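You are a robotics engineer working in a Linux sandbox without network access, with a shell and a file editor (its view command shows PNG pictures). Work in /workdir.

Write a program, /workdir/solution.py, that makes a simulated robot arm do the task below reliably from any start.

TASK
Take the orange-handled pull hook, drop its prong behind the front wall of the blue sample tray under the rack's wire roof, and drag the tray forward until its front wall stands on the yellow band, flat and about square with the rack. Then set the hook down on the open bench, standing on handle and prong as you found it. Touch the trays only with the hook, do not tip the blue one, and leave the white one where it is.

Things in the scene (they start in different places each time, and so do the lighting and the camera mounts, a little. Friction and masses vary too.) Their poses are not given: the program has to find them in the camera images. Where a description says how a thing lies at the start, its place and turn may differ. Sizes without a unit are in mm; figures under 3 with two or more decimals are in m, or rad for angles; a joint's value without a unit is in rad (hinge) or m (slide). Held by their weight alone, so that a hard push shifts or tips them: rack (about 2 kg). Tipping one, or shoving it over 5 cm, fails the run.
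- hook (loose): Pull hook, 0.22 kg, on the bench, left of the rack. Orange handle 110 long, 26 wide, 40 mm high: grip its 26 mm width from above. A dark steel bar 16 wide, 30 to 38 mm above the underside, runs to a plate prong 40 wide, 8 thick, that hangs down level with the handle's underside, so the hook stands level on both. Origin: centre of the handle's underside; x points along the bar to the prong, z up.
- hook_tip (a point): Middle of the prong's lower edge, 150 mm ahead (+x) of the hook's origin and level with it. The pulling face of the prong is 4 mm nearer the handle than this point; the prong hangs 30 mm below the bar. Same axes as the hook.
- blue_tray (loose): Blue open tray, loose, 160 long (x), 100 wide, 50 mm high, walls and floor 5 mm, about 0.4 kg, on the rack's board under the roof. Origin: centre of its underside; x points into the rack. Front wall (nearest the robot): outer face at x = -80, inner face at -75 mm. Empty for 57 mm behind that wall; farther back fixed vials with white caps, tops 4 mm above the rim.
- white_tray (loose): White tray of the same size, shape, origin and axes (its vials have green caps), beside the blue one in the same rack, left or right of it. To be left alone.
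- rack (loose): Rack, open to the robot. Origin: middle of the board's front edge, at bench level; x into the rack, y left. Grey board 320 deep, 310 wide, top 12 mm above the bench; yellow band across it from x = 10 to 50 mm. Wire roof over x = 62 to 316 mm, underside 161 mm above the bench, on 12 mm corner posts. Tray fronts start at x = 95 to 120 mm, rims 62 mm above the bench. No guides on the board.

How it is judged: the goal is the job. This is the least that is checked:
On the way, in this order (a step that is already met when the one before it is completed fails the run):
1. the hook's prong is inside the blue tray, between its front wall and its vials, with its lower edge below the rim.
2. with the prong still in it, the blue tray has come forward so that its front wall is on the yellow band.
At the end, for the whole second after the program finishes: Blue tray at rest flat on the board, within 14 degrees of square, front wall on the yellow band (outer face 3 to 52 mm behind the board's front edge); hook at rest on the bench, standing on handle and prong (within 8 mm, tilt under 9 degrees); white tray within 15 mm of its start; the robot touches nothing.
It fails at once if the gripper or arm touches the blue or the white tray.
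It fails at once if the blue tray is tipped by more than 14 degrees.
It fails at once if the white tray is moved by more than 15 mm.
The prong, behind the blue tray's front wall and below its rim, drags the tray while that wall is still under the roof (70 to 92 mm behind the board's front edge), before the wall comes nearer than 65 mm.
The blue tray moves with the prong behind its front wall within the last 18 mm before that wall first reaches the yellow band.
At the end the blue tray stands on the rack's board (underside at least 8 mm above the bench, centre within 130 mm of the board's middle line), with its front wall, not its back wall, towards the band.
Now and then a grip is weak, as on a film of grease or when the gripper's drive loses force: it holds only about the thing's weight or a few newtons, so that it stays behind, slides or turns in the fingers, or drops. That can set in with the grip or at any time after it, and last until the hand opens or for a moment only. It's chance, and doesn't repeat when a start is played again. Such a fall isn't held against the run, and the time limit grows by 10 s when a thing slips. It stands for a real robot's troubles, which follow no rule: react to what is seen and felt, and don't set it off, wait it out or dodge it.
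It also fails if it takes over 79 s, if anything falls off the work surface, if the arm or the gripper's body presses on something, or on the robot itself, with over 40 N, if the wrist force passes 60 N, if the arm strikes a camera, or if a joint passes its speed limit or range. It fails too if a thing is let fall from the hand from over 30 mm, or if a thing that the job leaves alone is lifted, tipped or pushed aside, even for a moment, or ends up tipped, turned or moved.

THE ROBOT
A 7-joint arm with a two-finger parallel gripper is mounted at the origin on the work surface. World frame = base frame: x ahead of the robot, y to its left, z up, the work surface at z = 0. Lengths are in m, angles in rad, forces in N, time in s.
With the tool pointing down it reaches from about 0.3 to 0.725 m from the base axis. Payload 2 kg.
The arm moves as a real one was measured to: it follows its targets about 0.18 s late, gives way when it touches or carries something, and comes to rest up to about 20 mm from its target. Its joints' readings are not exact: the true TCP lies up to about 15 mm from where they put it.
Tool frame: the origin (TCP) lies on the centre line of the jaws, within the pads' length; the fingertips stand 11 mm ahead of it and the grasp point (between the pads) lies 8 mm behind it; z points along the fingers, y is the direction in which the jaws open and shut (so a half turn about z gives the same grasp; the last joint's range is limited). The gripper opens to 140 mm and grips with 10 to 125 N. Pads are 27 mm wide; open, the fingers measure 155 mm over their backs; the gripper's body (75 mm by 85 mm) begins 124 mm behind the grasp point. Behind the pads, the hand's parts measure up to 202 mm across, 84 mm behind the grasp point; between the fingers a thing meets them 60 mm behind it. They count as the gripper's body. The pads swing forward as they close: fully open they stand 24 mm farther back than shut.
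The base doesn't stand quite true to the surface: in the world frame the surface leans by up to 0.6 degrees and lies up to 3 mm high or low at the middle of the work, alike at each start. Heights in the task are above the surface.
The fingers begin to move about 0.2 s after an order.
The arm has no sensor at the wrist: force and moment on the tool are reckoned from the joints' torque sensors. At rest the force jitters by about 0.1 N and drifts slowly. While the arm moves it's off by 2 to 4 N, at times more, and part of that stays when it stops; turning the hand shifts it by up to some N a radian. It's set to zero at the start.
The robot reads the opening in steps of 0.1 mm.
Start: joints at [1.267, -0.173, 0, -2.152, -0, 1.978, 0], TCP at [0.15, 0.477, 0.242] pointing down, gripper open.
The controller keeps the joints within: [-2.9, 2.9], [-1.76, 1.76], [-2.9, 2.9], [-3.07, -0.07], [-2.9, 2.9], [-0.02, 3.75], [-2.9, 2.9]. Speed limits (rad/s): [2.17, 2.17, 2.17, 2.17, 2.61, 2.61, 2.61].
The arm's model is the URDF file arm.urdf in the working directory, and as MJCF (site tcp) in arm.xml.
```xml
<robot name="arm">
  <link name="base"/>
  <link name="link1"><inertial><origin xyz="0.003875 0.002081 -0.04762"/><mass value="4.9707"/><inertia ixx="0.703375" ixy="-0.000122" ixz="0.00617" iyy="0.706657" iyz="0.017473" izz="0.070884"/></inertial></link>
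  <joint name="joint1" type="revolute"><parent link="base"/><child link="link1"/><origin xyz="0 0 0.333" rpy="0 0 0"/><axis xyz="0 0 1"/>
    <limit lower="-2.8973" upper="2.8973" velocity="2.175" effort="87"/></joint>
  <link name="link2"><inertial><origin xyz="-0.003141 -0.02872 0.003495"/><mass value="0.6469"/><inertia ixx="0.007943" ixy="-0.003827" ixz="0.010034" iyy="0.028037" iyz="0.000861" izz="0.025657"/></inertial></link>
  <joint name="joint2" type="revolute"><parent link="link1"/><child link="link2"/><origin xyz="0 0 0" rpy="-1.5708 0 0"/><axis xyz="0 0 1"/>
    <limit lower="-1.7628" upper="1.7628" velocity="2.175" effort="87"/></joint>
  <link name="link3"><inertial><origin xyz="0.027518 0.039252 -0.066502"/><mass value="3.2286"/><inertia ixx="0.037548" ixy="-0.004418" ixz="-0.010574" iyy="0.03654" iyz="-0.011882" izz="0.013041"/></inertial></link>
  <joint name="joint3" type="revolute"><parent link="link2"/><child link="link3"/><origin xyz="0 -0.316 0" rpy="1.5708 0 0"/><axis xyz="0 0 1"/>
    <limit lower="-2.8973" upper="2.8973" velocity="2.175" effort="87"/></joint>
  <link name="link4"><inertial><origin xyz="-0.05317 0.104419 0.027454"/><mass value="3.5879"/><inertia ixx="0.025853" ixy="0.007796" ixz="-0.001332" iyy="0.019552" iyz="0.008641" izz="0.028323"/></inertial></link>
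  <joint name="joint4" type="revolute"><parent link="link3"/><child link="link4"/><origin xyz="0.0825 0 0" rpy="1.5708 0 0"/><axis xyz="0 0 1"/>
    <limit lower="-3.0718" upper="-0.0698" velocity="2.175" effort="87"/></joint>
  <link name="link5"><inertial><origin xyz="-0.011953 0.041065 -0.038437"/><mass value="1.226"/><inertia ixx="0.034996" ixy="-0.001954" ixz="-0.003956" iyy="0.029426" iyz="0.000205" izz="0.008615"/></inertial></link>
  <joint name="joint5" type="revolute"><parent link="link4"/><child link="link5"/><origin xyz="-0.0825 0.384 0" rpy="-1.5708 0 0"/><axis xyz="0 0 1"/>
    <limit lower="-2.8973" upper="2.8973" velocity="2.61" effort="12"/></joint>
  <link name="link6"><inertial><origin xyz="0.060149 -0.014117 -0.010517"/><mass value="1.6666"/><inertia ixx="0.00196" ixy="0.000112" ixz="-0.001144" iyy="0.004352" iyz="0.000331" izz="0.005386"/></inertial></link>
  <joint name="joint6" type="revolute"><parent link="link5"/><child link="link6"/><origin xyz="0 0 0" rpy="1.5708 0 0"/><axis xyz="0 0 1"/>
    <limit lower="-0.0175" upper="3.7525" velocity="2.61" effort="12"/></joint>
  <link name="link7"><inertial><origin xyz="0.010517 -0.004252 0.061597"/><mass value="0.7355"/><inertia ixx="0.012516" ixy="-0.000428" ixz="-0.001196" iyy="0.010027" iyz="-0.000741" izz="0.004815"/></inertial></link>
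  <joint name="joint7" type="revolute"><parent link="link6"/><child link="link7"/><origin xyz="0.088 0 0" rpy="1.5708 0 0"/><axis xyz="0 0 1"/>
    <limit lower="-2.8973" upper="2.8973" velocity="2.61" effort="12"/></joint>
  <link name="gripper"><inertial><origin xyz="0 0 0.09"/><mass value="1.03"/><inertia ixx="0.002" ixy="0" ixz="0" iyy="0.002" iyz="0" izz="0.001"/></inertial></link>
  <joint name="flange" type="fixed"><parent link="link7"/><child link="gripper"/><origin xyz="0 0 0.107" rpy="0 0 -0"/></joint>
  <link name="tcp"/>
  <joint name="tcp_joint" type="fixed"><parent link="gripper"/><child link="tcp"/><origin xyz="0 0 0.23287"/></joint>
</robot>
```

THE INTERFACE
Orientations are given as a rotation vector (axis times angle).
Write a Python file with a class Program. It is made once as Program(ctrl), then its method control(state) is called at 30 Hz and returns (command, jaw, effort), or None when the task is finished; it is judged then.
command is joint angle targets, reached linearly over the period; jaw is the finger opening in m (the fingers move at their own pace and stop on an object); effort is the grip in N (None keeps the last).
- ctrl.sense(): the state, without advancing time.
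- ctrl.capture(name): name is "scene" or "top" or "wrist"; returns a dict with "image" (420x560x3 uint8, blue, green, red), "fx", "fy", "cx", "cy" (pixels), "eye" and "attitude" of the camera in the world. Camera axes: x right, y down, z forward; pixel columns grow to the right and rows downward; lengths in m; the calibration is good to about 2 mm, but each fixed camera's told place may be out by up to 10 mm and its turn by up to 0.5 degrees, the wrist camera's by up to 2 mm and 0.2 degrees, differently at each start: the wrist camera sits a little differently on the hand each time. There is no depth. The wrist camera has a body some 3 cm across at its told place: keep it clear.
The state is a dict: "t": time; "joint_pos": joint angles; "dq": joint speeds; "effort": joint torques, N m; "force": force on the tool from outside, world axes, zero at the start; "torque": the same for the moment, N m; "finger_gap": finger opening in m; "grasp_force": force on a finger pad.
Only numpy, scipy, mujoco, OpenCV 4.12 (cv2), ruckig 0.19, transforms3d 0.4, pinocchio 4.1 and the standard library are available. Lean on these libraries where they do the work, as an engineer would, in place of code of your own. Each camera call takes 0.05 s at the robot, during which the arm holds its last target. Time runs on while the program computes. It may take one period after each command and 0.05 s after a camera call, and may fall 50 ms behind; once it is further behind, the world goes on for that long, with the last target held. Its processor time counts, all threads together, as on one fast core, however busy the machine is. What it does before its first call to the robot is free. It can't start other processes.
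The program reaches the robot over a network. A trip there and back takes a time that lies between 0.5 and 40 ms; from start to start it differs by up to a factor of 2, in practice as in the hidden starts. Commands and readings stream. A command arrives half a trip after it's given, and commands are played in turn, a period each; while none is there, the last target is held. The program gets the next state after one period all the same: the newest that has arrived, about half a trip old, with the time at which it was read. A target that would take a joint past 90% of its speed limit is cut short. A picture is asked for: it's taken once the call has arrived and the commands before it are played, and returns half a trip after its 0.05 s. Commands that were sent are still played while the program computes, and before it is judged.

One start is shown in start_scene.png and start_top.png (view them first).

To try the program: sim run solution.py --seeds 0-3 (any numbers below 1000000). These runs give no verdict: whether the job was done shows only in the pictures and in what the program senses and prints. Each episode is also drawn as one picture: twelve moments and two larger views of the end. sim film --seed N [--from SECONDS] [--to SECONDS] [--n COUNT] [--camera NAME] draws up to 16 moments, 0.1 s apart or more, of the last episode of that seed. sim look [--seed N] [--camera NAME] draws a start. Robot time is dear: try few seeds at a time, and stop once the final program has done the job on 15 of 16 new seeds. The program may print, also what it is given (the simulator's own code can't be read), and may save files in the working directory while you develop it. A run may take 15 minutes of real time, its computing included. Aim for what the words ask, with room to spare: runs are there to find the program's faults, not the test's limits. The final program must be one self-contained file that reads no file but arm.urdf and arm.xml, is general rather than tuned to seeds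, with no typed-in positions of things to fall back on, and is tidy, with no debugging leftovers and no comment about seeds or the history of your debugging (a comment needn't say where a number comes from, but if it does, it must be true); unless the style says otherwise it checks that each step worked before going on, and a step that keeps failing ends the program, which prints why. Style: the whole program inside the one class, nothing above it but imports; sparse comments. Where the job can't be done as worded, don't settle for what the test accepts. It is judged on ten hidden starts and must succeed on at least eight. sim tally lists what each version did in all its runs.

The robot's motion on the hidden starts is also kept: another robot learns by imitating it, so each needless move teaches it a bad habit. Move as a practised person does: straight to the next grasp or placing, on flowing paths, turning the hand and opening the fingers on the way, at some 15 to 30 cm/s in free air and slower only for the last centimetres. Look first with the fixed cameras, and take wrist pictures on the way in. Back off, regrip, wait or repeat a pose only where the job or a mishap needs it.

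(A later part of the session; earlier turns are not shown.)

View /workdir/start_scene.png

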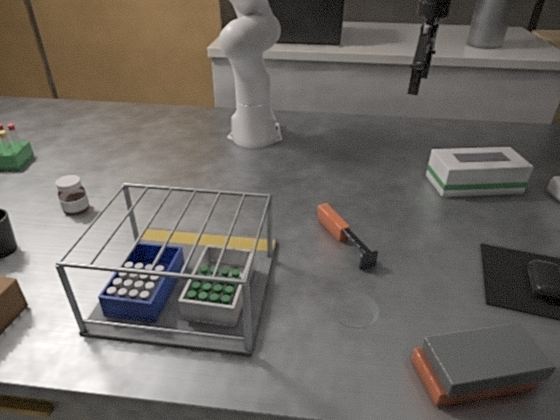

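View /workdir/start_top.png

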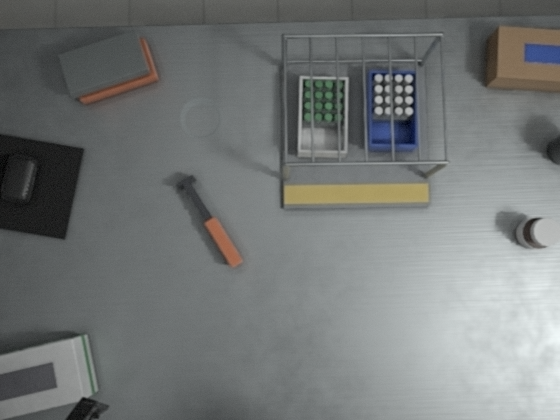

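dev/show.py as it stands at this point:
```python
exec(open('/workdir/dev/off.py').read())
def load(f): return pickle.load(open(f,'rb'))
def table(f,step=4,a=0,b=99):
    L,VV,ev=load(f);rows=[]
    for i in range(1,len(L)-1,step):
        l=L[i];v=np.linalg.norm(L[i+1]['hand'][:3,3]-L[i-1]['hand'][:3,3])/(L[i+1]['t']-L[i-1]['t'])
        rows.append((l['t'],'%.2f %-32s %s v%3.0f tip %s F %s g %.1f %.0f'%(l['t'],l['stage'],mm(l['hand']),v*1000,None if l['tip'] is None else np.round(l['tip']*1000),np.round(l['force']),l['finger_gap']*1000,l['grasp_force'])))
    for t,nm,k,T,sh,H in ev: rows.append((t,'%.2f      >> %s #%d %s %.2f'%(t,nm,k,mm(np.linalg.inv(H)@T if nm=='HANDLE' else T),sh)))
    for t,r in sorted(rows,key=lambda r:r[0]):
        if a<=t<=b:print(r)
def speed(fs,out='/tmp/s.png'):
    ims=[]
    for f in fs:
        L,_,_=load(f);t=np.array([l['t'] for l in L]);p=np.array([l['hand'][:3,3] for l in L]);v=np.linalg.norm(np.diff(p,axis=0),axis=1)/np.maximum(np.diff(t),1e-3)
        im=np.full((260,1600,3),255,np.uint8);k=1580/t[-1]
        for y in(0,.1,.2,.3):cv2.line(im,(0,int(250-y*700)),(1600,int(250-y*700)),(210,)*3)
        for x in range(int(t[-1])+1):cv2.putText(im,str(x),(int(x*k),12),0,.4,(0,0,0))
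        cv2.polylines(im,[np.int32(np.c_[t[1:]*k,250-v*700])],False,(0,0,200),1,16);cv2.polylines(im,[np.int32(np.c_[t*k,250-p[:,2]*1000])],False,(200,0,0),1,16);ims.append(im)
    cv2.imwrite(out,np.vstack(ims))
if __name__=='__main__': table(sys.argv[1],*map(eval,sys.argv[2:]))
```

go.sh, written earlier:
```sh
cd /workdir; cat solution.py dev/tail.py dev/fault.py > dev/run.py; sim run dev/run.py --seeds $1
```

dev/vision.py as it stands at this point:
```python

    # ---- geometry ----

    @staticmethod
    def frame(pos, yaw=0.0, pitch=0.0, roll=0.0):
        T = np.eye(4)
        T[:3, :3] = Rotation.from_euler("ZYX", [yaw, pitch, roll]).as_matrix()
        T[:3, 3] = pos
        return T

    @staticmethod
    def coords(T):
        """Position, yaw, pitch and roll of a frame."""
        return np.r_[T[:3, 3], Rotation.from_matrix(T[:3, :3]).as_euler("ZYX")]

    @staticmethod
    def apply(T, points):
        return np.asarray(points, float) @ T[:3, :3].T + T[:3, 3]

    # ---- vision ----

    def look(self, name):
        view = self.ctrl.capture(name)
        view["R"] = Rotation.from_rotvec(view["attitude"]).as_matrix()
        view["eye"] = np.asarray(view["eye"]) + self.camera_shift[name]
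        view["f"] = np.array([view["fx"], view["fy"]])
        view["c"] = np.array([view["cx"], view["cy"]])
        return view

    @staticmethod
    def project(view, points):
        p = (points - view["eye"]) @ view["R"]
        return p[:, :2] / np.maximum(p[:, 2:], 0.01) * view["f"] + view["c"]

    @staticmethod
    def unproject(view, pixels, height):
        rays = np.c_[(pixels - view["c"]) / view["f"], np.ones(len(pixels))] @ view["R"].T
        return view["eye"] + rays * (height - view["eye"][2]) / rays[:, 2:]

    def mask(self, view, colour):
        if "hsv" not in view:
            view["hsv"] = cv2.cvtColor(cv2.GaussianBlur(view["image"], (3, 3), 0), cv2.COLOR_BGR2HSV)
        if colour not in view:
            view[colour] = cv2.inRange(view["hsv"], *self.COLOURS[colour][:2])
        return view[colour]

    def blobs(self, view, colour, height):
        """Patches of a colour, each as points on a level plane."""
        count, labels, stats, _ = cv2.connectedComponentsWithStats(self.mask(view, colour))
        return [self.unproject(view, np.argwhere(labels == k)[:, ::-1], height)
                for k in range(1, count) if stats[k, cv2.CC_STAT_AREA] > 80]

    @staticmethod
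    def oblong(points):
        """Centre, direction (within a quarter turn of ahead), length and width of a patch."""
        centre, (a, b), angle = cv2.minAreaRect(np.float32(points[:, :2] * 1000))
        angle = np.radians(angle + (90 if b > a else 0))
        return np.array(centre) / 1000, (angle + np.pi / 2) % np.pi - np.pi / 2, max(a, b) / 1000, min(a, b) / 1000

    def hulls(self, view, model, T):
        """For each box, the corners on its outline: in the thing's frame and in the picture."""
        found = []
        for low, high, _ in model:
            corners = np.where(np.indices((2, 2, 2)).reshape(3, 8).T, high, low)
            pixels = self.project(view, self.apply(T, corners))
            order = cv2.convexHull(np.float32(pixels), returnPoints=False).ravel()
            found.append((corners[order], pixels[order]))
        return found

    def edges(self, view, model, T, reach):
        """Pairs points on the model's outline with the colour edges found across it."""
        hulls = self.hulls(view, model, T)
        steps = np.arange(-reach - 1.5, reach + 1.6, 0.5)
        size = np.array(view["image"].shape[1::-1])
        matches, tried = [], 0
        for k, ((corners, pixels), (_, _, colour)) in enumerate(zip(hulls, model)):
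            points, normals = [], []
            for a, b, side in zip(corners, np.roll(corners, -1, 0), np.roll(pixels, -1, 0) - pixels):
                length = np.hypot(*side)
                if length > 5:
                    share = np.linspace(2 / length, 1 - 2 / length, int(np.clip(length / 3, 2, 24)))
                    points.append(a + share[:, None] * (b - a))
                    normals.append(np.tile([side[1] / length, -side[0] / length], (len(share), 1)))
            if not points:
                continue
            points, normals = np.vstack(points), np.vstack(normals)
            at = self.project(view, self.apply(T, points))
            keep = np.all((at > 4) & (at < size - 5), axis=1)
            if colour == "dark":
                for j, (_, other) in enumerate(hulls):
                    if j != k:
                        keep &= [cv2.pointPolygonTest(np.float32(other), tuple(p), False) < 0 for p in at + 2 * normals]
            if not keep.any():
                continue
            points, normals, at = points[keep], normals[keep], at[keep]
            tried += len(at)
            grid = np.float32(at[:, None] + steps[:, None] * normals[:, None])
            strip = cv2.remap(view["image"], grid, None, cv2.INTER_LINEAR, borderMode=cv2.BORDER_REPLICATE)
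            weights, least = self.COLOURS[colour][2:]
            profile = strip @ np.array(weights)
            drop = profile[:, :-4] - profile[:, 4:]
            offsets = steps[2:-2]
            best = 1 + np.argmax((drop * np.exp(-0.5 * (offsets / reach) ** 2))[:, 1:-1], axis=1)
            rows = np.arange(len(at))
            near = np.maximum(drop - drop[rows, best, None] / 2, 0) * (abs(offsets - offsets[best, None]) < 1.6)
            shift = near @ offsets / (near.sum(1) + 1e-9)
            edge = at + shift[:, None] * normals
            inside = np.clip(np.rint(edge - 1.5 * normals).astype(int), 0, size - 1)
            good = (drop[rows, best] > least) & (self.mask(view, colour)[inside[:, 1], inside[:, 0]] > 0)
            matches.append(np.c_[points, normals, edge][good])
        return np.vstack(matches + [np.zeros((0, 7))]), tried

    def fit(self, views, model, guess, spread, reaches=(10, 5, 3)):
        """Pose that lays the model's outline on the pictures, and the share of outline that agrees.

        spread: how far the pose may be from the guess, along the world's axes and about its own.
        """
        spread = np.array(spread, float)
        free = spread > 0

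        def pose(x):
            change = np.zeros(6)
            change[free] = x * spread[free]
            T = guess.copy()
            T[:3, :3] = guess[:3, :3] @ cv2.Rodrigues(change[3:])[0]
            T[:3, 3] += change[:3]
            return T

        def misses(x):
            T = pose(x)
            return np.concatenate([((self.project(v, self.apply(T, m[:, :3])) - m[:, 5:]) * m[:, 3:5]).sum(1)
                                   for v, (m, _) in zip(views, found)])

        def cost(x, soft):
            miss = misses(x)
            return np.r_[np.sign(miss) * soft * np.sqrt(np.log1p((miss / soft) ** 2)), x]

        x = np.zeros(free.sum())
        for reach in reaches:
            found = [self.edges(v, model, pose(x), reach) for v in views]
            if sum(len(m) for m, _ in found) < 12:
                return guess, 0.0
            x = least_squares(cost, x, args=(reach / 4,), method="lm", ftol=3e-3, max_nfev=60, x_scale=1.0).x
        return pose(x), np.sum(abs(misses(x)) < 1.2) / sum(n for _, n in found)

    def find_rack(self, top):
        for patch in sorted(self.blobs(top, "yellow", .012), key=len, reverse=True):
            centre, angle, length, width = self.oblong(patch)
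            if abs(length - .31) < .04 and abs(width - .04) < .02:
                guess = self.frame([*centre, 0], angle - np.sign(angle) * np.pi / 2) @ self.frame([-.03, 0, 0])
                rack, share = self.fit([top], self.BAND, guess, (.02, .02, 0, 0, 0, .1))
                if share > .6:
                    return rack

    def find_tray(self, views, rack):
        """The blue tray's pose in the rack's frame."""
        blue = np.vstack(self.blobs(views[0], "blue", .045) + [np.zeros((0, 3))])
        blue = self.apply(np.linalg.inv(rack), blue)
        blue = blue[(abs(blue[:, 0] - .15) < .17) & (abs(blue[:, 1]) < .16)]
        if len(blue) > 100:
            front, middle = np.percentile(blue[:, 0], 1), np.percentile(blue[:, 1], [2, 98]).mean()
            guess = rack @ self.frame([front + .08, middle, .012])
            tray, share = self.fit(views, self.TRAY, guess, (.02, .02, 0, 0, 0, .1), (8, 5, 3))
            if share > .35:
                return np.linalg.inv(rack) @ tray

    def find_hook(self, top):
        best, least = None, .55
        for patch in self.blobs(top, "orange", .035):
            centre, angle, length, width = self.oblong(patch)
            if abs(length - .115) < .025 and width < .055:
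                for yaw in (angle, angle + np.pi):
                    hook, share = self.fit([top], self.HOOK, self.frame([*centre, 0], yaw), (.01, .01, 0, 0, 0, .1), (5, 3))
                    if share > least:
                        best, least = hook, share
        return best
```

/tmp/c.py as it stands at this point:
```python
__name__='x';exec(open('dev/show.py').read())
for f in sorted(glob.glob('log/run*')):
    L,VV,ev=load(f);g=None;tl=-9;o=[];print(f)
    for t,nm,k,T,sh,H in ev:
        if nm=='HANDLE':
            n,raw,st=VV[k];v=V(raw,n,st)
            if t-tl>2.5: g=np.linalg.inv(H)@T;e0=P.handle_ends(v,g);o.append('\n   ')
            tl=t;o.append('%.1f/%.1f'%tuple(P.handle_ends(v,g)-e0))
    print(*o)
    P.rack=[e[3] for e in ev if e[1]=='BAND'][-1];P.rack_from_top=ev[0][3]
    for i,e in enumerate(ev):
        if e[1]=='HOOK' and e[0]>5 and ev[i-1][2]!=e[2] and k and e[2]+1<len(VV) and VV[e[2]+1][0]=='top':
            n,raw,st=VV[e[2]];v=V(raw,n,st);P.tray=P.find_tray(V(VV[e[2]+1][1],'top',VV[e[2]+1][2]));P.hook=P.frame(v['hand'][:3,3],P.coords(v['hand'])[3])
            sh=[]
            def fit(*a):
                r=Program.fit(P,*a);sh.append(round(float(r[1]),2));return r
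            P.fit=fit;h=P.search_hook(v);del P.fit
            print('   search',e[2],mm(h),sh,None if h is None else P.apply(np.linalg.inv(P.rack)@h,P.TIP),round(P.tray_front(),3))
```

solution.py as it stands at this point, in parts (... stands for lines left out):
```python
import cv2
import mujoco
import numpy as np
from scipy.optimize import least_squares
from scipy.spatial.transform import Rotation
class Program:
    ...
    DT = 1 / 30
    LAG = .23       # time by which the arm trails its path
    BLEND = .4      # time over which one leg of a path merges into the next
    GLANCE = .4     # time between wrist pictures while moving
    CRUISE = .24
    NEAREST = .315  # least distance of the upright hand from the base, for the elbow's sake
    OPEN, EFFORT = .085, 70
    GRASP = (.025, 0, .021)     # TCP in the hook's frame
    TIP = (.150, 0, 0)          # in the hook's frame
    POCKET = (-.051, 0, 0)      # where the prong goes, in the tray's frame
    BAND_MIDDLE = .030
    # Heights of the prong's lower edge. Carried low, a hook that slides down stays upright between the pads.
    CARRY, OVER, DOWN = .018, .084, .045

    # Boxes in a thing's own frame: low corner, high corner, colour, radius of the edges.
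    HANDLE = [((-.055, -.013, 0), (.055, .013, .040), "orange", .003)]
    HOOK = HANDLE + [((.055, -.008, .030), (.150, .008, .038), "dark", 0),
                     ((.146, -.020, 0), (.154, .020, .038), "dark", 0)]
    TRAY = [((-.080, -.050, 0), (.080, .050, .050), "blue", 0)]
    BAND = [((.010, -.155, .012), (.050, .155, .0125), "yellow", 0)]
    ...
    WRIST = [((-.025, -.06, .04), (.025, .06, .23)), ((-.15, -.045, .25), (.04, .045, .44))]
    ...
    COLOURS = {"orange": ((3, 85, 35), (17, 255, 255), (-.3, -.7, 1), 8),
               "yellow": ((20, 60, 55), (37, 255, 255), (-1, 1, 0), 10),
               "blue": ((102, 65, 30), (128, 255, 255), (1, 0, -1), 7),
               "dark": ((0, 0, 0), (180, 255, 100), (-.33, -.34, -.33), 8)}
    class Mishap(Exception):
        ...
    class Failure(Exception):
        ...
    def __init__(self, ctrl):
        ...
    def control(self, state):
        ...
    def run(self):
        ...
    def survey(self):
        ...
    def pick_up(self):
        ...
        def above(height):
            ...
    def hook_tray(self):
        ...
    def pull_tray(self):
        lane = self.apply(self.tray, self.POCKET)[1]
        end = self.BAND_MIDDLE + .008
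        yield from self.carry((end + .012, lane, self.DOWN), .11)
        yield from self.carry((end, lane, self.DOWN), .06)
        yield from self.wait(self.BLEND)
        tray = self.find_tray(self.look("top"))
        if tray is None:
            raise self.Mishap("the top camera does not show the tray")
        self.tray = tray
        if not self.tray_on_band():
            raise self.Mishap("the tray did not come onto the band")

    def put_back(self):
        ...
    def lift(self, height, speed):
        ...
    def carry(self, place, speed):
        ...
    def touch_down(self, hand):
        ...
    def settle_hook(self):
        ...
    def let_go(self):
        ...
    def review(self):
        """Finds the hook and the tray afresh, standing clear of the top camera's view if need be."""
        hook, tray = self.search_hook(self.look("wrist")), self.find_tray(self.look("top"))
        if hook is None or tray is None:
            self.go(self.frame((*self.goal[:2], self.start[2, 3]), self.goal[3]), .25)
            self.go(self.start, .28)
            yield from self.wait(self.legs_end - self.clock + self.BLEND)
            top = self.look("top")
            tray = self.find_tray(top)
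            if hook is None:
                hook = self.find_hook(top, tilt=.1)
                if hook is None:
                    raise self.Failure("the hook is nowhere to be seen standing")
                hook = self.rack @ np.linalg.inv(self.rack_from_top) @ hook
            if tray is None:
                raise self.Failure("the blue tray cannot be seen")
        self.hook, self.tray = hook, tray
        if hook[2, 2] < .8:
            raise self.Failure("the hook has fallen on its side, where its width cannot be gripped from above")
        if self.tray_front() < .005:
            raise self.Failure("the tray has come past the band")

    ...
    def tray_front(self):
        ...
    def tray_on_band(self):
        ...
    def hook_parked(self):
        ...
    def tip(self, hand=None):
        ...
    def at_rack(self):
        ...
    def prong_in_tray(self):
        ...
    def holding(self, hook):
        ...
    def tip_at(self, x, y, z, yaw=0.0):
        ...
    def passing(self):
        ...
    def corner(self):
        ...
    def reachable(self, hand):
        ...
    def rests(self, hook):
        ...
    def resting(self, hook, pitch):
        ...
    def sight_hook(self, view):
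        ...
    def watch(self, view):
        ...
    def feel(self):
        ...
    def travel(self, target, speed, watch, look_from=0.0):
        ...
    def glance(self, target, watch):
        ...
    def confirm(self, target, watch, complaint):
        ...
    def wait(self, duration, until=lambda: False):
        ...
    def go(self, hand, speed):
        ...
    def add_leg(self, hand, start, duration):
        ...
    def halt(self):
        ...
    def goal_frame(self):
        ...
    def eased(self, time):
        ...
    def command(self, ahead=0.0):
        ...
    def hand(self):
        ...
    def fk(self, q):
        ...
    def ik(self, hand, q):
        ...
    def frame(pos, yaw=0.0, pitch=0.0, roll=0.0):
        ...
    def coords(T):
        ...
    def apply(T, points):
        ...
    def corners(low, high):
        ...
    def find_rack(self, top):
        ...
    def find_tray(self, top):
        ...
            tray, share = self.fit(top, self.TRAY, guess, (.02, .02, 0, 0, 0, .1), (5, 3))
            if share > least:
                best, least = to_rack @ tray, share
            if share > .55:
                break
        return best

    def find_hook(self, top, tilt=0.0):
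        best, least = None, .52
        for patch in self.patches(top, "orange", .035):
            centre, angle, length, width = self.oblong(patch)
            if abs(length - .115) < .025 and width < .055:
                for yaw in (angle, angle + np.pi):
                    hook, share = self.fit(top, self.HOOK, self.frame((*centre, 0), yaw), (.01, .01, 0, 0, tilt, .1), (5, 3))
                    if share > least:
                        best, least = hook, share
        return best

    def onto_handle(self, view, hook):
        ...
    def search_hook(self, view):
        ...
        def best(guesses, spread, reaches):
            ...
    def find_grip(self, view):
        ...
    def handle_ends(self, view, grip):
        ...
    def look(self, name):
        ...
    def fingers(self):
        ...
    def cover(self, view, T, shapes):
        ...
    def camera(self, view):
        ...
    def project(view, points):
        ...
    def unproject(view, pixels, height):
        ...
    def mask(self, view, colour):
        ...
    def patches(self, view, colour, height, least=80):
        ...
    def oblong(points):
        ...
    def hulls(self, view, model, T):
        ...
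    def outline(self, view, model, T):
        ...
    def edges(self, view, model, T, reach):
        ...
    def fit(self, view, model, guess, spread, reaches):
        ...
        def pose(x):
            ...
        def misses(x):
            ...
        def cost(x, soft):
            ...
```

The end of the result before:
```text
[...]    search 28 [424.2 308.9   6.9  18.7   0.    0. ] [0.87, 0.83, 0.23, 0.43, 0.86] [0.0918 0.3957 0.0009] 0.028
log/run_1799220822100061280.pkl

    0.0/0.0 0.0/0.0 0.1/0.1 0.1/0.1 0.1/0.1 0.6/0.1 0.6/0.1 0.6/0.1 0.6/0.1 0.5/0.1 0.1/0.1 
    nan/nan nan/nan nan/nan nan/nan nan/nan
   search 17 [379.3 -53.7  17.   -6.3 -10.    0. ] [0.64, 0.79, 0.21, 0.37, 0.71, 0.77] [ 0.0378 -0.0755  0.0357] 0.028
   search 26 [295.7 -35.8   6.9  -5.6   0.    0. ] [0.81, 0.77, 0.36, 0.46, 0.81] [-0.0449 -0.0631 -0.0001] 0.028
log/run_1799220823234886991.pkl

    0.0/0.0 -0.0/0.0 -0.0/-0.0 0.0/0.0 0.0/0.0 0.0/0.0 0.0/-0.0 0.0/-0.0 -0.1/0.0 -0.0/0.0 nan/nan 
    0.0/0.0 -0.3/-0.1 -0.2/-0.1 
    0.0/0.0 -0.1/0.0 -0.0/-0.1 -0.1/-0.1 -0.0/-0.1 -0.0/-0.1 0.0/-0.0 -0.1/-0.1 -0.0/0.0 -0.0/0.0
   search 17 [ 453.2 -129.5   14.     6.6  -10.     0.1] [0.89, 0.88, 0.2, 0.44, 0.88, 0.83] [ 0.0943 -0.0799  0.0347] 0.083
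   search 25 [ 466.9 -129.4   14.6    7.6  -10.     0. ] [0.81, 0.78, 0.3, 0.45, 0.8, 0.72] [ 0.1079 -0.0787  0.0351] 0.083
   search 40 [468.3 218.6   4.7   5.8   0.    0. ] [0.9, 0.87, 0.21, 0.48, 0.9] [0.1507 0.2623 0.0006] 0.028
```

```bash
cd /workdir; python - <<'E'
s=open('solution.py').read()
def rep(a,b):
    global s
    assert s.count(a)==1,a;s=s.replace(a,b)
rep("def find_hook(self, top, tilt=0.0):","def find_hook(self, top):")
rep("(.01, .01, 0, 0, tilt, .1), (5, 3))\n                    if share > least:\n                        best, least = hook, share","(.01, .01, 0, 0, 0, .1), (5, 3))\n                    if share > least:\n                        best, least = hook, share + .08")
rep("best, least = None, .52","best, least = None, .42")
i=s.index("            tray = self.find_tray(top)\n            if hook is None:");j=s.index("        if hook[2, 2] < .8:")
s=s[:i]+'''            tray = self.find_tray(top)
            if hook is None and (seen := self.find_hook(top)) is not None:
                seen = self.rack @ np.linalg.inv(self.rack_from_top) @ seen
                hook = self.resting(seen, self.rests(seen)[0])
            if hook is None or tray is None:
                raise self.Failure("the hook or the blue tray can no longer be seen")
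        self.hook, self.tray = hook, tray
'''+s[j:]
rep("        hook, tray = self.search_hook(self.look(\"wrist\")), self.find_tray(self.look(\"top\"))\n","        tray = self.find_tray(self.look(\"top\"))\n        if tray is not None:\n            self.tray = tray\n        hook = self.search_hook(self.look(\"wrist\"))\n")
open('solution.py','w').write(s)
E
mkdir -p log/old; mv log/run* log/old
echo '{"stage":"hook_tray","when":"True","dur":9,"jaw":0.0259}' > dev/q/a
echo '{"stage":"hook_tray","when":"x>5 and abs(y)<100","dur":9,"grease":1,"jaw":0.0259}' > dev/q/b
echo '{"stage":"hook_tray","when":"x>115 and abs(y)<100","dur":0.35,"grease":1}' > dev/q/c
echo '{"stage":"pull_tray","when":"x<135","dur":9,"grease":1,"jaw":0.0259}' > dev/q/d
echo '{"stage":"put_back","when":"z>60","dur":0.2,"grease":1}' > dev/q/e
sh dev/go.sh 100,124,126,132,138
```

```text
seed 100: ran (7.45 s)
  peaks (forces smoothed over 0.04 s; joint_speed as a share of its limit): {'wrist_N': 5.48, 'joint_speed': 0.23}
  printed:
    Traceback (most recent call last):
      File "/workdir/dev/run.py", line 719, in control
        try: out=s.inject(state, super().control(state))
                                 ~~~~~~~~~~~~~~~^^^^^^^
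      File "/workdir/dev/run.py", line 63, in control
        return next(self.script, None)
      File "/workdir/dev/run.py", line 84, in run
        yield from self.review()
      File "/workdir/dev/run.py", line 240, in review
        hook = self.search_hook(self.look("wrist"))
      File "/workdir/dev/run.py", line 537, in search_hook
        hook, share = best([self.onto_handle(view, lie) for lie in lies], (.02, .02, .003, 0, 0, .1), (14, 7, 3))
                      ~~~~^^^^^^^^^^^^^^^^^^^^^^^^^^^^^^^^^^^^^^^^^^^^^^^^^^^^^^^^^^^^^^^^^^^^^^^^^^^^^^^^^^^^^^^
      File "/workdir/dev/run.py", line 531, in best
        return max((self.fit(view, self.HOOK[:2], guess, spread, reaches) for guess in guesses), key=lambda found: found[1])
      File "/workdir/dev/run.py", line 531, in <genexpr>
        return max((self.fit(view, self.HOOK[:2], guess, spread, reaches) for guess in guesses), key=lambda found: found[1])
                    ~~~~~~~~^^^^^^^^^^^^^^^^^^^^^^^^^^^^^^^^^^^^^^^^^^^^^
      File "/workdir/dev/run.py", line 716, in fit
        nm=[k for k in('HANDLE','HOOK','TRAY','BAND') if getattr(s,k) is model][0]
           ~~~~~~~~~~~~~~~~~~~~~~~~~~~~~~~~~~~~~~~~~~~~~~~~~~~~~~~~~~~~~~~~~~~~^^^
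    IndexError: list index out of range
    {'stage': 'hook_tray', 'when': 'True', 'dur': 9, 'jaw': 0.0259}
    fault at 3.76 [ 48. 284.   1.]
    4.1 s: the grip went weak
    log/run_1799221056406465619.pkl
seed 124: ran (9.52 s)
  peaks (forces smoothed over 0.04 s; joint_speed as a share of its limit): {'wrist_N': 5.67, 'joint_speed': 0.36}
  printed:
    Traceback (most recent call last):
      File "/workdir/dev/run.py", line 719, in control
        try: out=s.inject(state, super().control(state))
                                 ~~~~~~~~~~~~~~~^^^^^^^
      File "/workdir/dev/run.py", line 63, in control
        return next(self.script, None)
      File "/workdir/dev/run.py", line 84, in run
        yield from self.review()
      File "/workdir/dev/run.py", line 240, in review
        hook = self.search_hook(self.look("wrist"))
      File "/workdir/dev/run.py", line 537, in search_hook
        hook, share = best([self.onto_handle(view, lie) for lie in lies], (.02, .02, .003, 0, 0, .1), (14, 7, 3))
                      ~~~~^^^^^^^^^^^^^^^^^^^^^^^^^^^^^^^^^^^^^^^^^^^^^^^^^^^^^^^^^^^^^^^^^^^^^^^^^^^^^^^^^^^^^^^
      File "/workdir/dev/run.py", line 531, in best
        return max((self.fit(view, self.HOOK[:2], guess, spread, reaches) for guess in guesses), key=lambda found: found[1])
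      File "/workdir/dev/run.py", line 531, in <genexpr>
        return max((self.fit(view, self.HOOK[:2], guess, spread, reaches) for guess in guesses), key=lambda found: found[1])
                    ~~~~~~~~^^^^^^^^^^^^^^^^^^^^^^^^^^^^^^^^^^^^^^^^^^^^^
      File "/workdir/dev/run.py", line 716, in fit
        nm=[k for k in('HANDLE','HOOK','TRAY','BAND') if getattr(s,k) is model][0]
           ~~~~~~~~~~~~~~~~~~~~~~~~~~~~~~~~~~~~~~~~~~~~~~~~~~~~~~~~~~~~~~~~~~~~^^^
    IndexError: list index out of range
    {'stage': 'hook_tray', 'when': 'x>115 and abs(y)<100', 'dur': 0.35, 'grease': 1}
    fault at 6.68 [116. -71.  88.]
    7.3 s: the hook slipped in the fingers
    log/run_1799221058622125013.pkl
seed 126: ran (13.33 s)
  peaks (forces smoothed over 0.04 s; joint_speed as a share of its limit): {'wrist_N': 5.24, 'joint_speed': 0.46}
  printed:
    Traceback (most recent call last):
      File "/workdir/dev/run.py", line 719, in control
        try: out=s.inject(state, super().control(state))
                                 ~~~~~~~~~~~~~~~^^^^^^^
      File "/workdir/dev/run.py", line 63, in control
        return next(self.script, None)
      File "/workdir/dev/run.py", line 84, in run
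        yield from self.review()
      File "/workdir/dev/run.py", line 240, in review
        hook = self.search_hook(self.look("wrist"))
      File "/workdir/dev/run.py", line 537, in search_hook
        hook, share = best([self.onto_handle(view, lie) for lie in lies], (.02, .02, .003, 0, 0, .1), (14, 7, 3))
                      ~~~~^^^^^^^^^^^^^^^^^^^^^^^^^^^^^^^^^^^^^^^^^^^^^^^^^^^^^^^^^^^^^^^^^^^^^^^^^^^^^^^^^^^^^^^
      File "/workdir/dev/run.py", line 531, in best
        return max((self.fit(view, self.HOOK[:2], guess, spread, reaches) for guess in guesses), key=lambda found: found[1])
      File "/workdir/dev/run.py", line 531, in <genexpr>
        return max((self.fit(view, self.HOOK[:2], guess, spread, reaches) for guess in guesses), key=lambda found: found[1])
                    ~~~~~~~~^^^^^^^^^^^^^^^^^^^^^^^^^^^^^^^^^^^^^^^^^^^^^
      File "/workdir/dev/run.py", line 716, in fit
        nm=[k for k in('HANDLE','HOOK','TRAY','BAND') if getattr(s,k) is model][0]
           ~~~~~~~~~~~~~~~~~~~~~~~~~~~~~~~~~~~~~~~~~~~~~~~~~~~~~~~~~~~~~~~~~~~~^^^
    IndexError: list index out of range
    {'stage': 'hook_tray', 'when': 'x>5 and abs(y)<100', 'dur': 9, 'grease': 1, 'jaw': 0.0259}
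    fault at 5.92 [ 10. -74.  52.]
    9.2 s: the hook slipped in the fingers
    log/run_1799221066893570370.pkl
seed 132: ran (15.54 s)
  peaks (forces smoothed over 0.04 s; joint_speed as a share of its limit): {'wrist_N': 5.37, 'joint_speed': 0.45}
  printed:
    Traceback (most recent call last):
      File "/workdir/dev/run.py", line 719, in control
        try: out=s.inject(state, super().control(state))
                                 ~~~~~~~~~~~~~~~^^^^^^^
      File "/workdir/dev/run.py", line 63, in control
        return next(self.script, None)
      File "/workdir/dev/run.py", line 84, in run
        yield from self.review()
      File "/workdir/dev/run.py", line 240, in review
        hook = self.search_hook(self.look("wrist"))
      File "/workdir/dev/run.py", line 537, in search_hook
        hook, share = best([self.onto_handle(view, lie) for lie in lies], (.02, .02, .003, 0, 0, .1), (14, 7, 3))
                      ~~~~^^^^^^^^^^^^^^^^^^^^^^^^^^^^^^^^^^^^^^^^^^^^^^^^^^^^^^^^^^^^^^^^^^^^^^^^^^^^^^^^^^^^^^^
      File "/workdir/dev/run.py", line 531, in best
        return max((self.fit(view, self.HOOK[:2], guess, spread, reaches) for guess in guesses), key=lambda found: found[1])
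      File "/workdir/dev/run.py", line 531, in <genexpr>
        return max((self.fit(view, self.HOOK[:2], guess, spread, reaches) for guess in guesses), key=lambda found: found[1])
                    ~~~~~~~~^^^^^^^^^^^^^^^^^^^^^^^^^^^^^^^^^^^^^^^^^^^^^
      File "/workdir/dev/run.py", line 716, in fit
        nm=[k for k in('HANDLE','HOOK','TRAY','BAND') if getattr(s,k) is model][0]
           ~~~~~~~~~~~~~~~~~~~~~~~~~~~~~~~~~~~~~~~~~~~~~~~~~~~~~~~~~~~~~~~~~~~~^^^
    IndexError: list index out of range
    {'stage': 'pull_tray', 'when': 'x<135', 'dur': 9, 'grease': 1, 'jaw': 0.0259}
    fault at 8.2 [127. -82.  35.]
    log/run_1799221071354068440.pkl
seed 138: ran (11.27 s)
  peaks (forces smoothed over 0.04 s; joint_speed as a share of its limit): {'wrist_N': 6.74, 'joint_speed': 0.39}
  printed:
    Traceback (most recent call last):
      File "/workdir/dev/run.py", line 719, in control
        try: out=s.inject(state, super().control(state))
                                 ~~~~~~~~~~~~~~~^^^^^^^
      File "/workdir/dev/run.py", line 63, in control
        return next(self.script, None)
      File "/workdir/dev/run.py", line 84, in run
        yield from self.review()
      File "/workdir/dev/run.py", line 240, in review
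        hook = self.search_hook(self.look("wrist"))
      File "/workdir/dev/run.py", line 537, in search_hook
        hook, share = best([self.onto_handle(view, lie) for lie in lies], (.02, .02, .003, 0, 0, .1), (14, 7, 3))
                      ~~~~^^^^^^^^^^^^^^^^^^^^^^^^^^^^^^^^^^^^^^^^^^^^^^^^^^^^^^^^^^^^^^^^^^^^^^^^^^^^^^^^^^^^^^^
      File "/workdir/dev/run.py", line 531, in best
        return max((self.fit(view, self.HOOK[:2], guess, spread, reaches) for guess in guesses), key=lambda found: found[1])
      File "/workdir/dev/run.py", line 531, in <genexpr>
        return max((self.fit(view, self.HOOK[:2], guess, spread, reaches) for guess in guesses), key=lambda found: found[1])
                    ~~~~~~~~^^^^^^^^^^^^^^^^^^^^^^^^^^^^^^^^^^^^^^^^^^^^^
      File "/workdir/dev/run.py", line 716, in fit
        nm=[k for k in('HANDLE','HOOK','TRAY','BAND') if getattr(s,k) is model][0]
           ~~~~~~~~~~~~~~~~~~~~~~~~~~~~~~~~~~~~~~~~~~~~~~~~~~~~~~~~~~~~~~~~~~~~^^^
    IndexError: list index out of range
    {'stage': 'put_back', 'when': 'z>60', 'dur': 0.2, 'grease': 1}
    fault at 8.53 [52. 74. 65.]
    9.0 s: the hook left the fingers
    log/run_1799221070467889196.pkl
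seed 100 drawn, picture: /workdir/pics/film_18_100.png
seed 124 drawn, picture: /workdir/pics/film_18_124.png
seed 126 drawn, picture: /workdir/pics/film_18_126.png
seed 132 drawn, picture: /workdir/pics/film_18_132.png
seed 138 drawn, picture: /workdir/pics/film_18_138.png
5 run
```

```bash
cd /workdir; sed -i "s/nm=\[k for k in('HANDLE','HOOK','TRAY','BAND') if getattr(s,k) is model\]\[0\]/nm=([k for k in('HANDLE','HOOK','TRAY','BAND') if getattr(s,k) is model]+['HOOK2'])[0]/" dev/tail.py
cat > /tmp/c.py <<'E'
__name__='x';exec(open('dev/show.py').read())
for f in sorted(glob.glob('log/old/run*')+glob.glob('log/run*')):
    L,VV,ev=load(f);o=[l['tip']*1000 for l in L if 'pull' in l['stage'] and l['tip'] is not None][:48]
    if o: print(' '.join('%3.0f/%2.0f'%(p[0],p[2]) for p in o[::3]))
E
python /tmp/c.py; python dev/show.py log/run_1799221066893570370.pkl 3 5.8 12
```

```text
125/70 124/57 125/50 125/47 122/44 114/41  95/41  82/42  69/42  58/42  50/42  44/43  41/44  39/45
147/66 145/58 144/52 145/48 142/45 135/41 117/39 106/42  93/44  81/46  69/45  59/44  51/44  44/44  40/44
135/72 133/55 133/48 135/46 133/45 125/43 104/41  91/42  79/44  67/44  57/44  49/44  43/44  39/44
151/35 152/38 153/43 155/49 152/50 144/46 132/40 118/39  95/43  83/45  72/45  62/44  52/42  44/42
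136/66 143/53 145/48 143/44 139/40 131/37 111/41 100/44  87/47  74/47  63/46  53/45  44/43
151/68 153/58 154/52 154/48 151/44 143/40 125/34 114/37 101/40  87/41  74/41  62/41  52/41  44/43
144/68 146/58 146/51 146/47 142/43 135/40 116/38 104/40  92/42  79/44  68/46  57/46  48/45  41/45 108/46 109/48
142/71
124/71 128/60 129/52 127/46 124/43 117/41 100/38  88/40  74/41  62/41  51/41  43/42
125/71 125/58 126/51 126/47 123/44 116/41  99/40  87/42  74/44  62/44  51/44  43/44
143/69 147/59 147/52 146/47 143/44 136/41 119/36 107/38  94/40  81/41  68/40  57/41  48/42  42/43
5.83 hook_tray/carry/travel           [324.   33.9  58.3   6.7  -0.8  -0. ] v159 tip [ -9. -60.  31.] F [-0. -2. -2.] g 23.5 71
5.92 hook_tray/carry/travel           [334.4  24.9  69.    6.7  -0.8  -0.3] v209 tip [  0. -70.  42.] F [-0. -0. -3.] g 23.5 71
5.99      >> BAND #10 [449.9 108.4   6.7   6.7   0.    0. ] 0.00
6.09 hook_tray/carry/travel           [362.   22.1  94.1   6.8  -1.3  -0.4] v226 tip [ 27. -76.  68.] F [-2. -0. -0.] g 23.5 71
6.19 hook_tray/carry/travel           [378.5  24.2 106.    6.9  -1.5  -0.3] v184 tip [ 44. -76.  80.] F [-1. -1.  1.] g 23.5 71
6.29 hook_tray/carry/travel           [393.1  25.5 112.8   6.9  -1.3  -0.3] v145 tip [ 59. -76.  87.] F [-1. -1. -1.] g 25.9 2
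6.39 hook_tray/wait                   [407.1  24.6 114.9   6.9  -1.1  -0.4] v141 tip [ 72. -79.  88.] F [ 0. -1. -1.] g 25.9 2
6.49 hook_tray/confirm/glance         [420.4  23.1 114.4   6.8  -0.9  -0.4] v126 tip [ 85. -82.  87.] F [-1. -1.  0.] g 25.9 2
6.59      >> BAND #11 [448.8 106.1   2.5   8.   -0.   -0.1] 0.95
6.66 hook_tray/carry/travel           [440.5  24.7 112.6   6.7  -0.4  -0.4] v123 tip [105. -83.  89.] F [-1. -0. -0.] g 25.9 2
6.76 hook_tray/carry/travel           [451.8  27.5 112.    6.8  -0.3  -0.4] v113 tip [116. -82.  88.] F [-2.  1. -3.] g 25.9 2
6.86 hook_tray/carry/travel           [461.6  29.8 111.8   7.   -0.4  -0.4] v 76 tip [126. -81.  88.] F [0. 0. 0.] g 25.9 2
6.96 hook_tray/carry/travel           [464.7  30.  108.9   7.3  -0.1  -0.4] v 54 tip [130. -80.  84.] F [1. 2. 1.] g 25.9 2
7.06 hook_tray/wait                   [461.9  28.2 102.6   7.5   0.7  -0.4] v 76 tip [126. -81.  76.] F [-2.  0. -3.] g 25.9 2
7.16 pull_tray/carry/travel/glance    [460.2  26.2  95.9   7.7   1.2  -0.3] v 71 tip [124. -82.  68.] F [-2. -0. -2.] g 25.9 2
7.26      >> BAND #12 [447.9 105.4   1.7   7.9  -0.1  -0.1] 1.00
7.33 pull_tray/carry/travel           [463.4  26.1  82.9   7.9   0.7  -0.3] v 86 tip [129. -82.  57.] F [-1. -2. -2.] g 25.9 2
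7.42 pull_tray/carry/travel           [463.   26.8  75.2   8.    0.6  -0.3] v 63 tip [128. -81.  50.] F [-1.  0.  0.] g 25.9 2
7.53 pull_tray/carry/travel           [461.   26.9  71.    8.1   0.5  -0.3] v 44 tip [126. -80.  45.] F [ 0. -0. -2.] g 25.9 2
7.62 pull_tray/carry/travel           [456.8  25.6  68.2   8.1   0.6  -0.3] v 67 tip [122. -81.  42.] F [-0.  0. -1.] g 25.9 2
7.72 pull_tray/carry/travel           [448.9  23.2  66.2   8.    0.7  -0.2] v109 tip [115. -84.  38.] F [-1. -2. -1.] g 25.9 2
7.79      >> BAND #13 [446.3 106.3   3.7   8.   -0.2  -0.1] 0.97
7.89 pull_tray/carry/travel           [430.   19.9  66.1   8.    0.5  -0.2] v122 tip [ 96. -84.  39.] F [ 1. -0. -3.] g 25.9 2
7.99 pull_tray/wait                   [417.3  18.9  67.5   7.9   0.4  -0.2] v133 tip [ 83. -84.  40.] F [-1. -1. -2.] g 25.9 2
8.09 pull_tray/wait                   [404.1  18.2  68.5   7.9   0.4  -0.2] v130 tip [ 70. -83.  41.] F [ 0. -1. -1.] g 25.9 2
8.19 pull_tray/wait                   [391.7  17.4  68.7   8.    0.5  -0.2] v115 tip [ 58. -82.  41.] F [ 1.  0. -2.] g 25.9 2
8.29 pull_tray/wait                   [381.7  16.5  68.8   8.    0.4  -0.2] v 85 tip [ 48. -81.  42.] F [-0. -0. -2.] g 25.9 2
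8.39 pull_tray/wait                   [374.9  15.8  69.3   8.1   0.3  -0.2] v 50 tip [ 41. -81.  42.] F [-1.  0. -1.] g 25.9 2
8.49      >> TRAY #14 [563.4  42.8  12.    7.    0.    0. ] 0.82
8.56 put_back/carry/travel            [371.5  15.4  71.5   8.   -0.1  -0.2] v  9 tip [ 38. -81.  45.] F [-0. -0.  0.] g 25.9 2
8.72 put_back/carry/travel            [371.7  15.6  72.2   8.1  -0.2  -0.2] v  1 tip [ 38. -80.  46.] F [-0. -0.  2.] g 25.9 2
8.82 put_back/carry/travel            [371.7  15.9  72.2   8.1  -0.2  -0.2] v  5 tip [ 38. -80.  46.] F [-1.  1.  1.] g 25.9 2
8.93 put_back/carry/travel            [373.1  16.5  73.2   8.1  -0.3  -0.2] v 44 tip [ 39. -80.  48.] F [-1.  1. -4.] g 25.9 2
9.03 put_back/carry/travel            [379.1  17.2  77.6   8.1  -0.9  -0.3] v 92 tip [ 46. -80.  53.] F [-3. -0. -1.] g 25.9 2
9.19 settle_hook/touch_down/wait      [385.8  17.2  91.4   8.1  -0.7  -0.3] v 88 tip None F [ 1. -1. -0.] g 25.9 2
9.29 settle_hook/touch_down/wait      [383.2  16.5  98.3   8.1  -0.2  -0.2] v 56 tip None F [-1. -1. -0.] g 25.9 2
9.39 settle_hook/touch_down/wait      [383.5  16.5 102.5   8.   -0.5  -0.2] v 33 tip None F [-1.  0. -2.] g 25.9 2
9.49 settle_hook/touch_down/wait      [383.6  16.7 104.1   8.1  -0.7  -0.2] v 11 tip None F [-1.  1. -3.] g 25.9 2
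9.59 settle_hook/touch_down/wait      [381.4  16.8 102.9   8.1  -0.6  -0.1] v 42 tip None F [ 1.  1. -1.] g 25.9 2
9.69 settle_hook/touch_down/wait      [378.5  17.   99.3   8.   -0.5  -0. ] v 48 tip None F [ 0. -0. -2.] g 25.9 2
9.79 settle_hook/touch_down/wait      [377.8  17.2  93.9   8.1  -1.1  -0. ] v 61 tip None F [1. 0. 0.] g 25.9 2
9.89 settle_hook/touch_down/wait      [377.1  17.1  87.4   8.1  -2.   -0. ] v 66 tip None F [-1.  0. -1.] g 25.9 2
9.99 settle_hook/touch_down/wait      [376.4  17.   81.1   8.1  -2.9  -0.1] v 59 tip None F [-1.  2.  0.] g 25.9 2
10.09 settle_hook/touch_down/wait      [375.7  17.   75.9   8.1  -3.7  -0.1] v 48 tip None F [ 0. -1. -1.] g 25.9 2
10.19 settle_hook/touch_down/wait      [375.8  17.1  71.4   8.1  -4.5  -0.1] v 44 tip None F [ 0. -0. -2.] g 25.9 2
10.29 settle_hook/touch_down/wait      [376.6  17.3  66.8   8.1  -5.4  -0.1] v 51 tip None F [-2.  0.  0.] g 25.9 2
10.39 settle_hook/touch_down/wait      [377.1  17.4  61.3   8.1  -6.3  -0.1] v 59 tip None F [ 0. -0. -1.] g 25.9 2
10.49 settle_hook/touch_down/wait      [377.2  17.5  55.2   8.1  -7.1  -0.1] v 61 tip None F [-1. -0. -0.] g 25.9 2
10.59 settle_hook/touch_down/wait      [377.   17.4  49.3   8.1  -7.8  -0.1] v 57 tip None F [-0.  0. -0.] g 25.9 2
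10.69 settle_hook/touch_down/wait      [377.1  17.3  44.7   8.1  -8.4  -0.1] v 26 tip None F [-4.  0.  6.] g 25.9 2
10.79 let_go/wait                      [378.9  17.2  44.3   8.1  -9.   -0.1] v 19 tip None F [-3. -1.  1.] g 25.9 2
10.89 let_go/wait                      [380.   17.2  44.5   8.1  -9.3  -0.1] v  6 tip None F [-4. -1.  0.] g 25.9 2
10.99 let_go/wait                      [380.7  17.2  44.5   8.1  -9.5  -0.1] v 10 tip None F [-4.  0.  1.] g 35.9 0
11.09 let_go/wait                      [381.2  17.2  44.1   8.1  -9.5  -0.1] v  7 tip None F [-3.  0. -0.] g 60.7 0
11.19 let_go/wait                      [380.9  17.1  43.5   8.1  -9.5  -0.1] v  3 tip None F [-2.  0.  1.] g 84.0 0
11.29 let_go/wait                      [381.1  16.7  43.6   8.   -9.5  -0.1] v 13 tip None F [-2. -1.  1.] g 85.0 0
11.39 let_go/wait                      [383.5  16.2  46.4   7.9  -9.9  -0.1] v 58 tip None F [-1. -0.  0.] g 85.0 0
11.49 let_go/wait                      [385.   16.2  54.1   7.9  -9.8  -0.1] v110 tip None F [-1. -1. -0.] g 85.0 0
11.59 let_go/wait                      [384.9  16.7  68.8   7.9  -9.3   0.1] v182 tip None F [-1. -0. -0.] g 85.0 0
11.69 let_go/wait                      [385.4  17.7  89.3   7.9  -9.4   0.3] v213 tip None F [-0. -1.  0.] g 85.0 0
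11.79 let_go/wait                      [385.9  18.5 108.9   8.  -10.    0.3] v164 tip None F [-0. -2.  3.] g 85.0 0
11.96      >> TRAY #17 [558.9  42.4  12.    6.9   0.    0. ] 0.85
```

```bash
cd /workdir; sed -i 's/CARRY, OVER, DOWN = .018, .084, .045/CARRY, OVER, DOWN = .018, .084, .048/' solution.py; mv log/run* log/old
echo '{"stage":"hook_tray","when":"True","dur":9,"jaw":0.02597,"grease":1}' > dev/q/a
echo '{"stage":"hook_tray","when":"x>-10 and abs(y)<100","dur":9,"grease":1,"jaw":0.02597}' > dev/q/b
echo '{"stage":"hook_tray","when":"x>95 and abs(y)<100","dur":0.35,"grease":1}' > dev/q/c
echo '{"stage":"pull_tray","when":"z<55","dur":0.3,"grease":1}' > dev/q/d
echo '{"stage":"put_back","when":"z>56","dur":0.2,"grease":1}' > dev/q/e
sh dev/go.sh 100,124,126,132,138
```

```text
seed 100: ran (19.32 s, 0.07 s of it while the program computed)
  peaks (forces smoothed over 0.04 s; joint_speed as a share of its limit): {'wrist_N': 8.05, 'joint_speed': 0.39}
  printed:
    {'stage': 'hook_tray', 'when': 'True', 'dur': 9, 'jaw': 0.02597, 'grease': 1}
    fault at 3.76 [ 48. 284.   1.]
    4.3 s: the hook slipped in the fingers
    Done: the tray's front wall is 28 mm behind the board's edge.
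    log/run_1799221129181272811.pkl
seed 124: ran (20.44 s, 0.14 s of it while the program computed)
  peaks (forces smoothed over 0.04 s; joint_speed as a share of its limit): {'wrist_N': 11.32, 'joint_speed': 0.36}
  printed:
    {'stage': 'hook_tray', 'when': 'x>-10 and abs(y)<100', 'dur': 9, 'grease': 1, 'jaw': 0.02597}
    fault at 5.76 [ -7. -55.  37.]
    6.4 s: the hook slipped in the fingers
    Done: the tray's front wall is 30 mm behind the board's edge.
    log/run_1799221122593290529.pkl
seed 126: ran (18.47 s, 0.12 s of it while the program computed)
  peaks (forces smoothed over 0.04 s; joint_speed as a share of its limit): {'wrist_N': 5.24, 'joint_speed': 0.46}
  printed:
    {'stage': 'hook_tray', 'when': 'x>95 and abs(y)<100', 'dur': 0.35, 'grease': 1}
    fault at 6.53 [ 97. -84.  89.]
    7.2 s: the hook slipped in the fingers
    Done: the tray's front wall is 31 mm behind the board's edge.
    log/run_1799221124962626194.pkl
seed 132: ran (19.92 s, 0.11 s of it while the program computed)
  peaks (forces smoothed over 0.04 s; joint_speed as a share of its limit): {'wrist_N': 5.37, 'joint_speed': 0.45}
  printed:
    {'stage': 'pull_tray', 'when': 'z<55', 'dur': 0.3, 'grease': 1}
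    fault at 7.83 [147. -76.  54.]
    8.2 s: the hook slipped in the fingers
    Done: the tray's front wall is 30 mm behind the board's edge.
    log/run_1799221128827487238.pkl
seed 138: ran (17.65 s, 0.06 s of it while the program computed)
  peaks (forces smoothed over 0.04 s; joint_speed as a share of its limit): {'wrist_N': 6.74, 'joint_speed': 0.39}
  printed:
    {'stage': 'put_back', 'when': 'z>56', 'dur': 0.2, 'grease': 1}
    fault at 8.43 [45. 74. 56.]
    8.9 s: the hook left the fingers
    Done: the tray's front wall is 29 mm behind the board's edge.
    log/run_1799221141178446242.pkl
seed 100 drawn, picture: /workdir/pics/film_23_100.png
seed 124 drawn, picture: /workdir/pics/film_23_124.png
seed 126 drawn, picture: /workdir/pics/film_23_126.png
seed 132 drawn, picture: /workdir/pics/film_23_132.png
seed 138 drawn, picture: /workdir/pics/film_23_138.png
5 run
```

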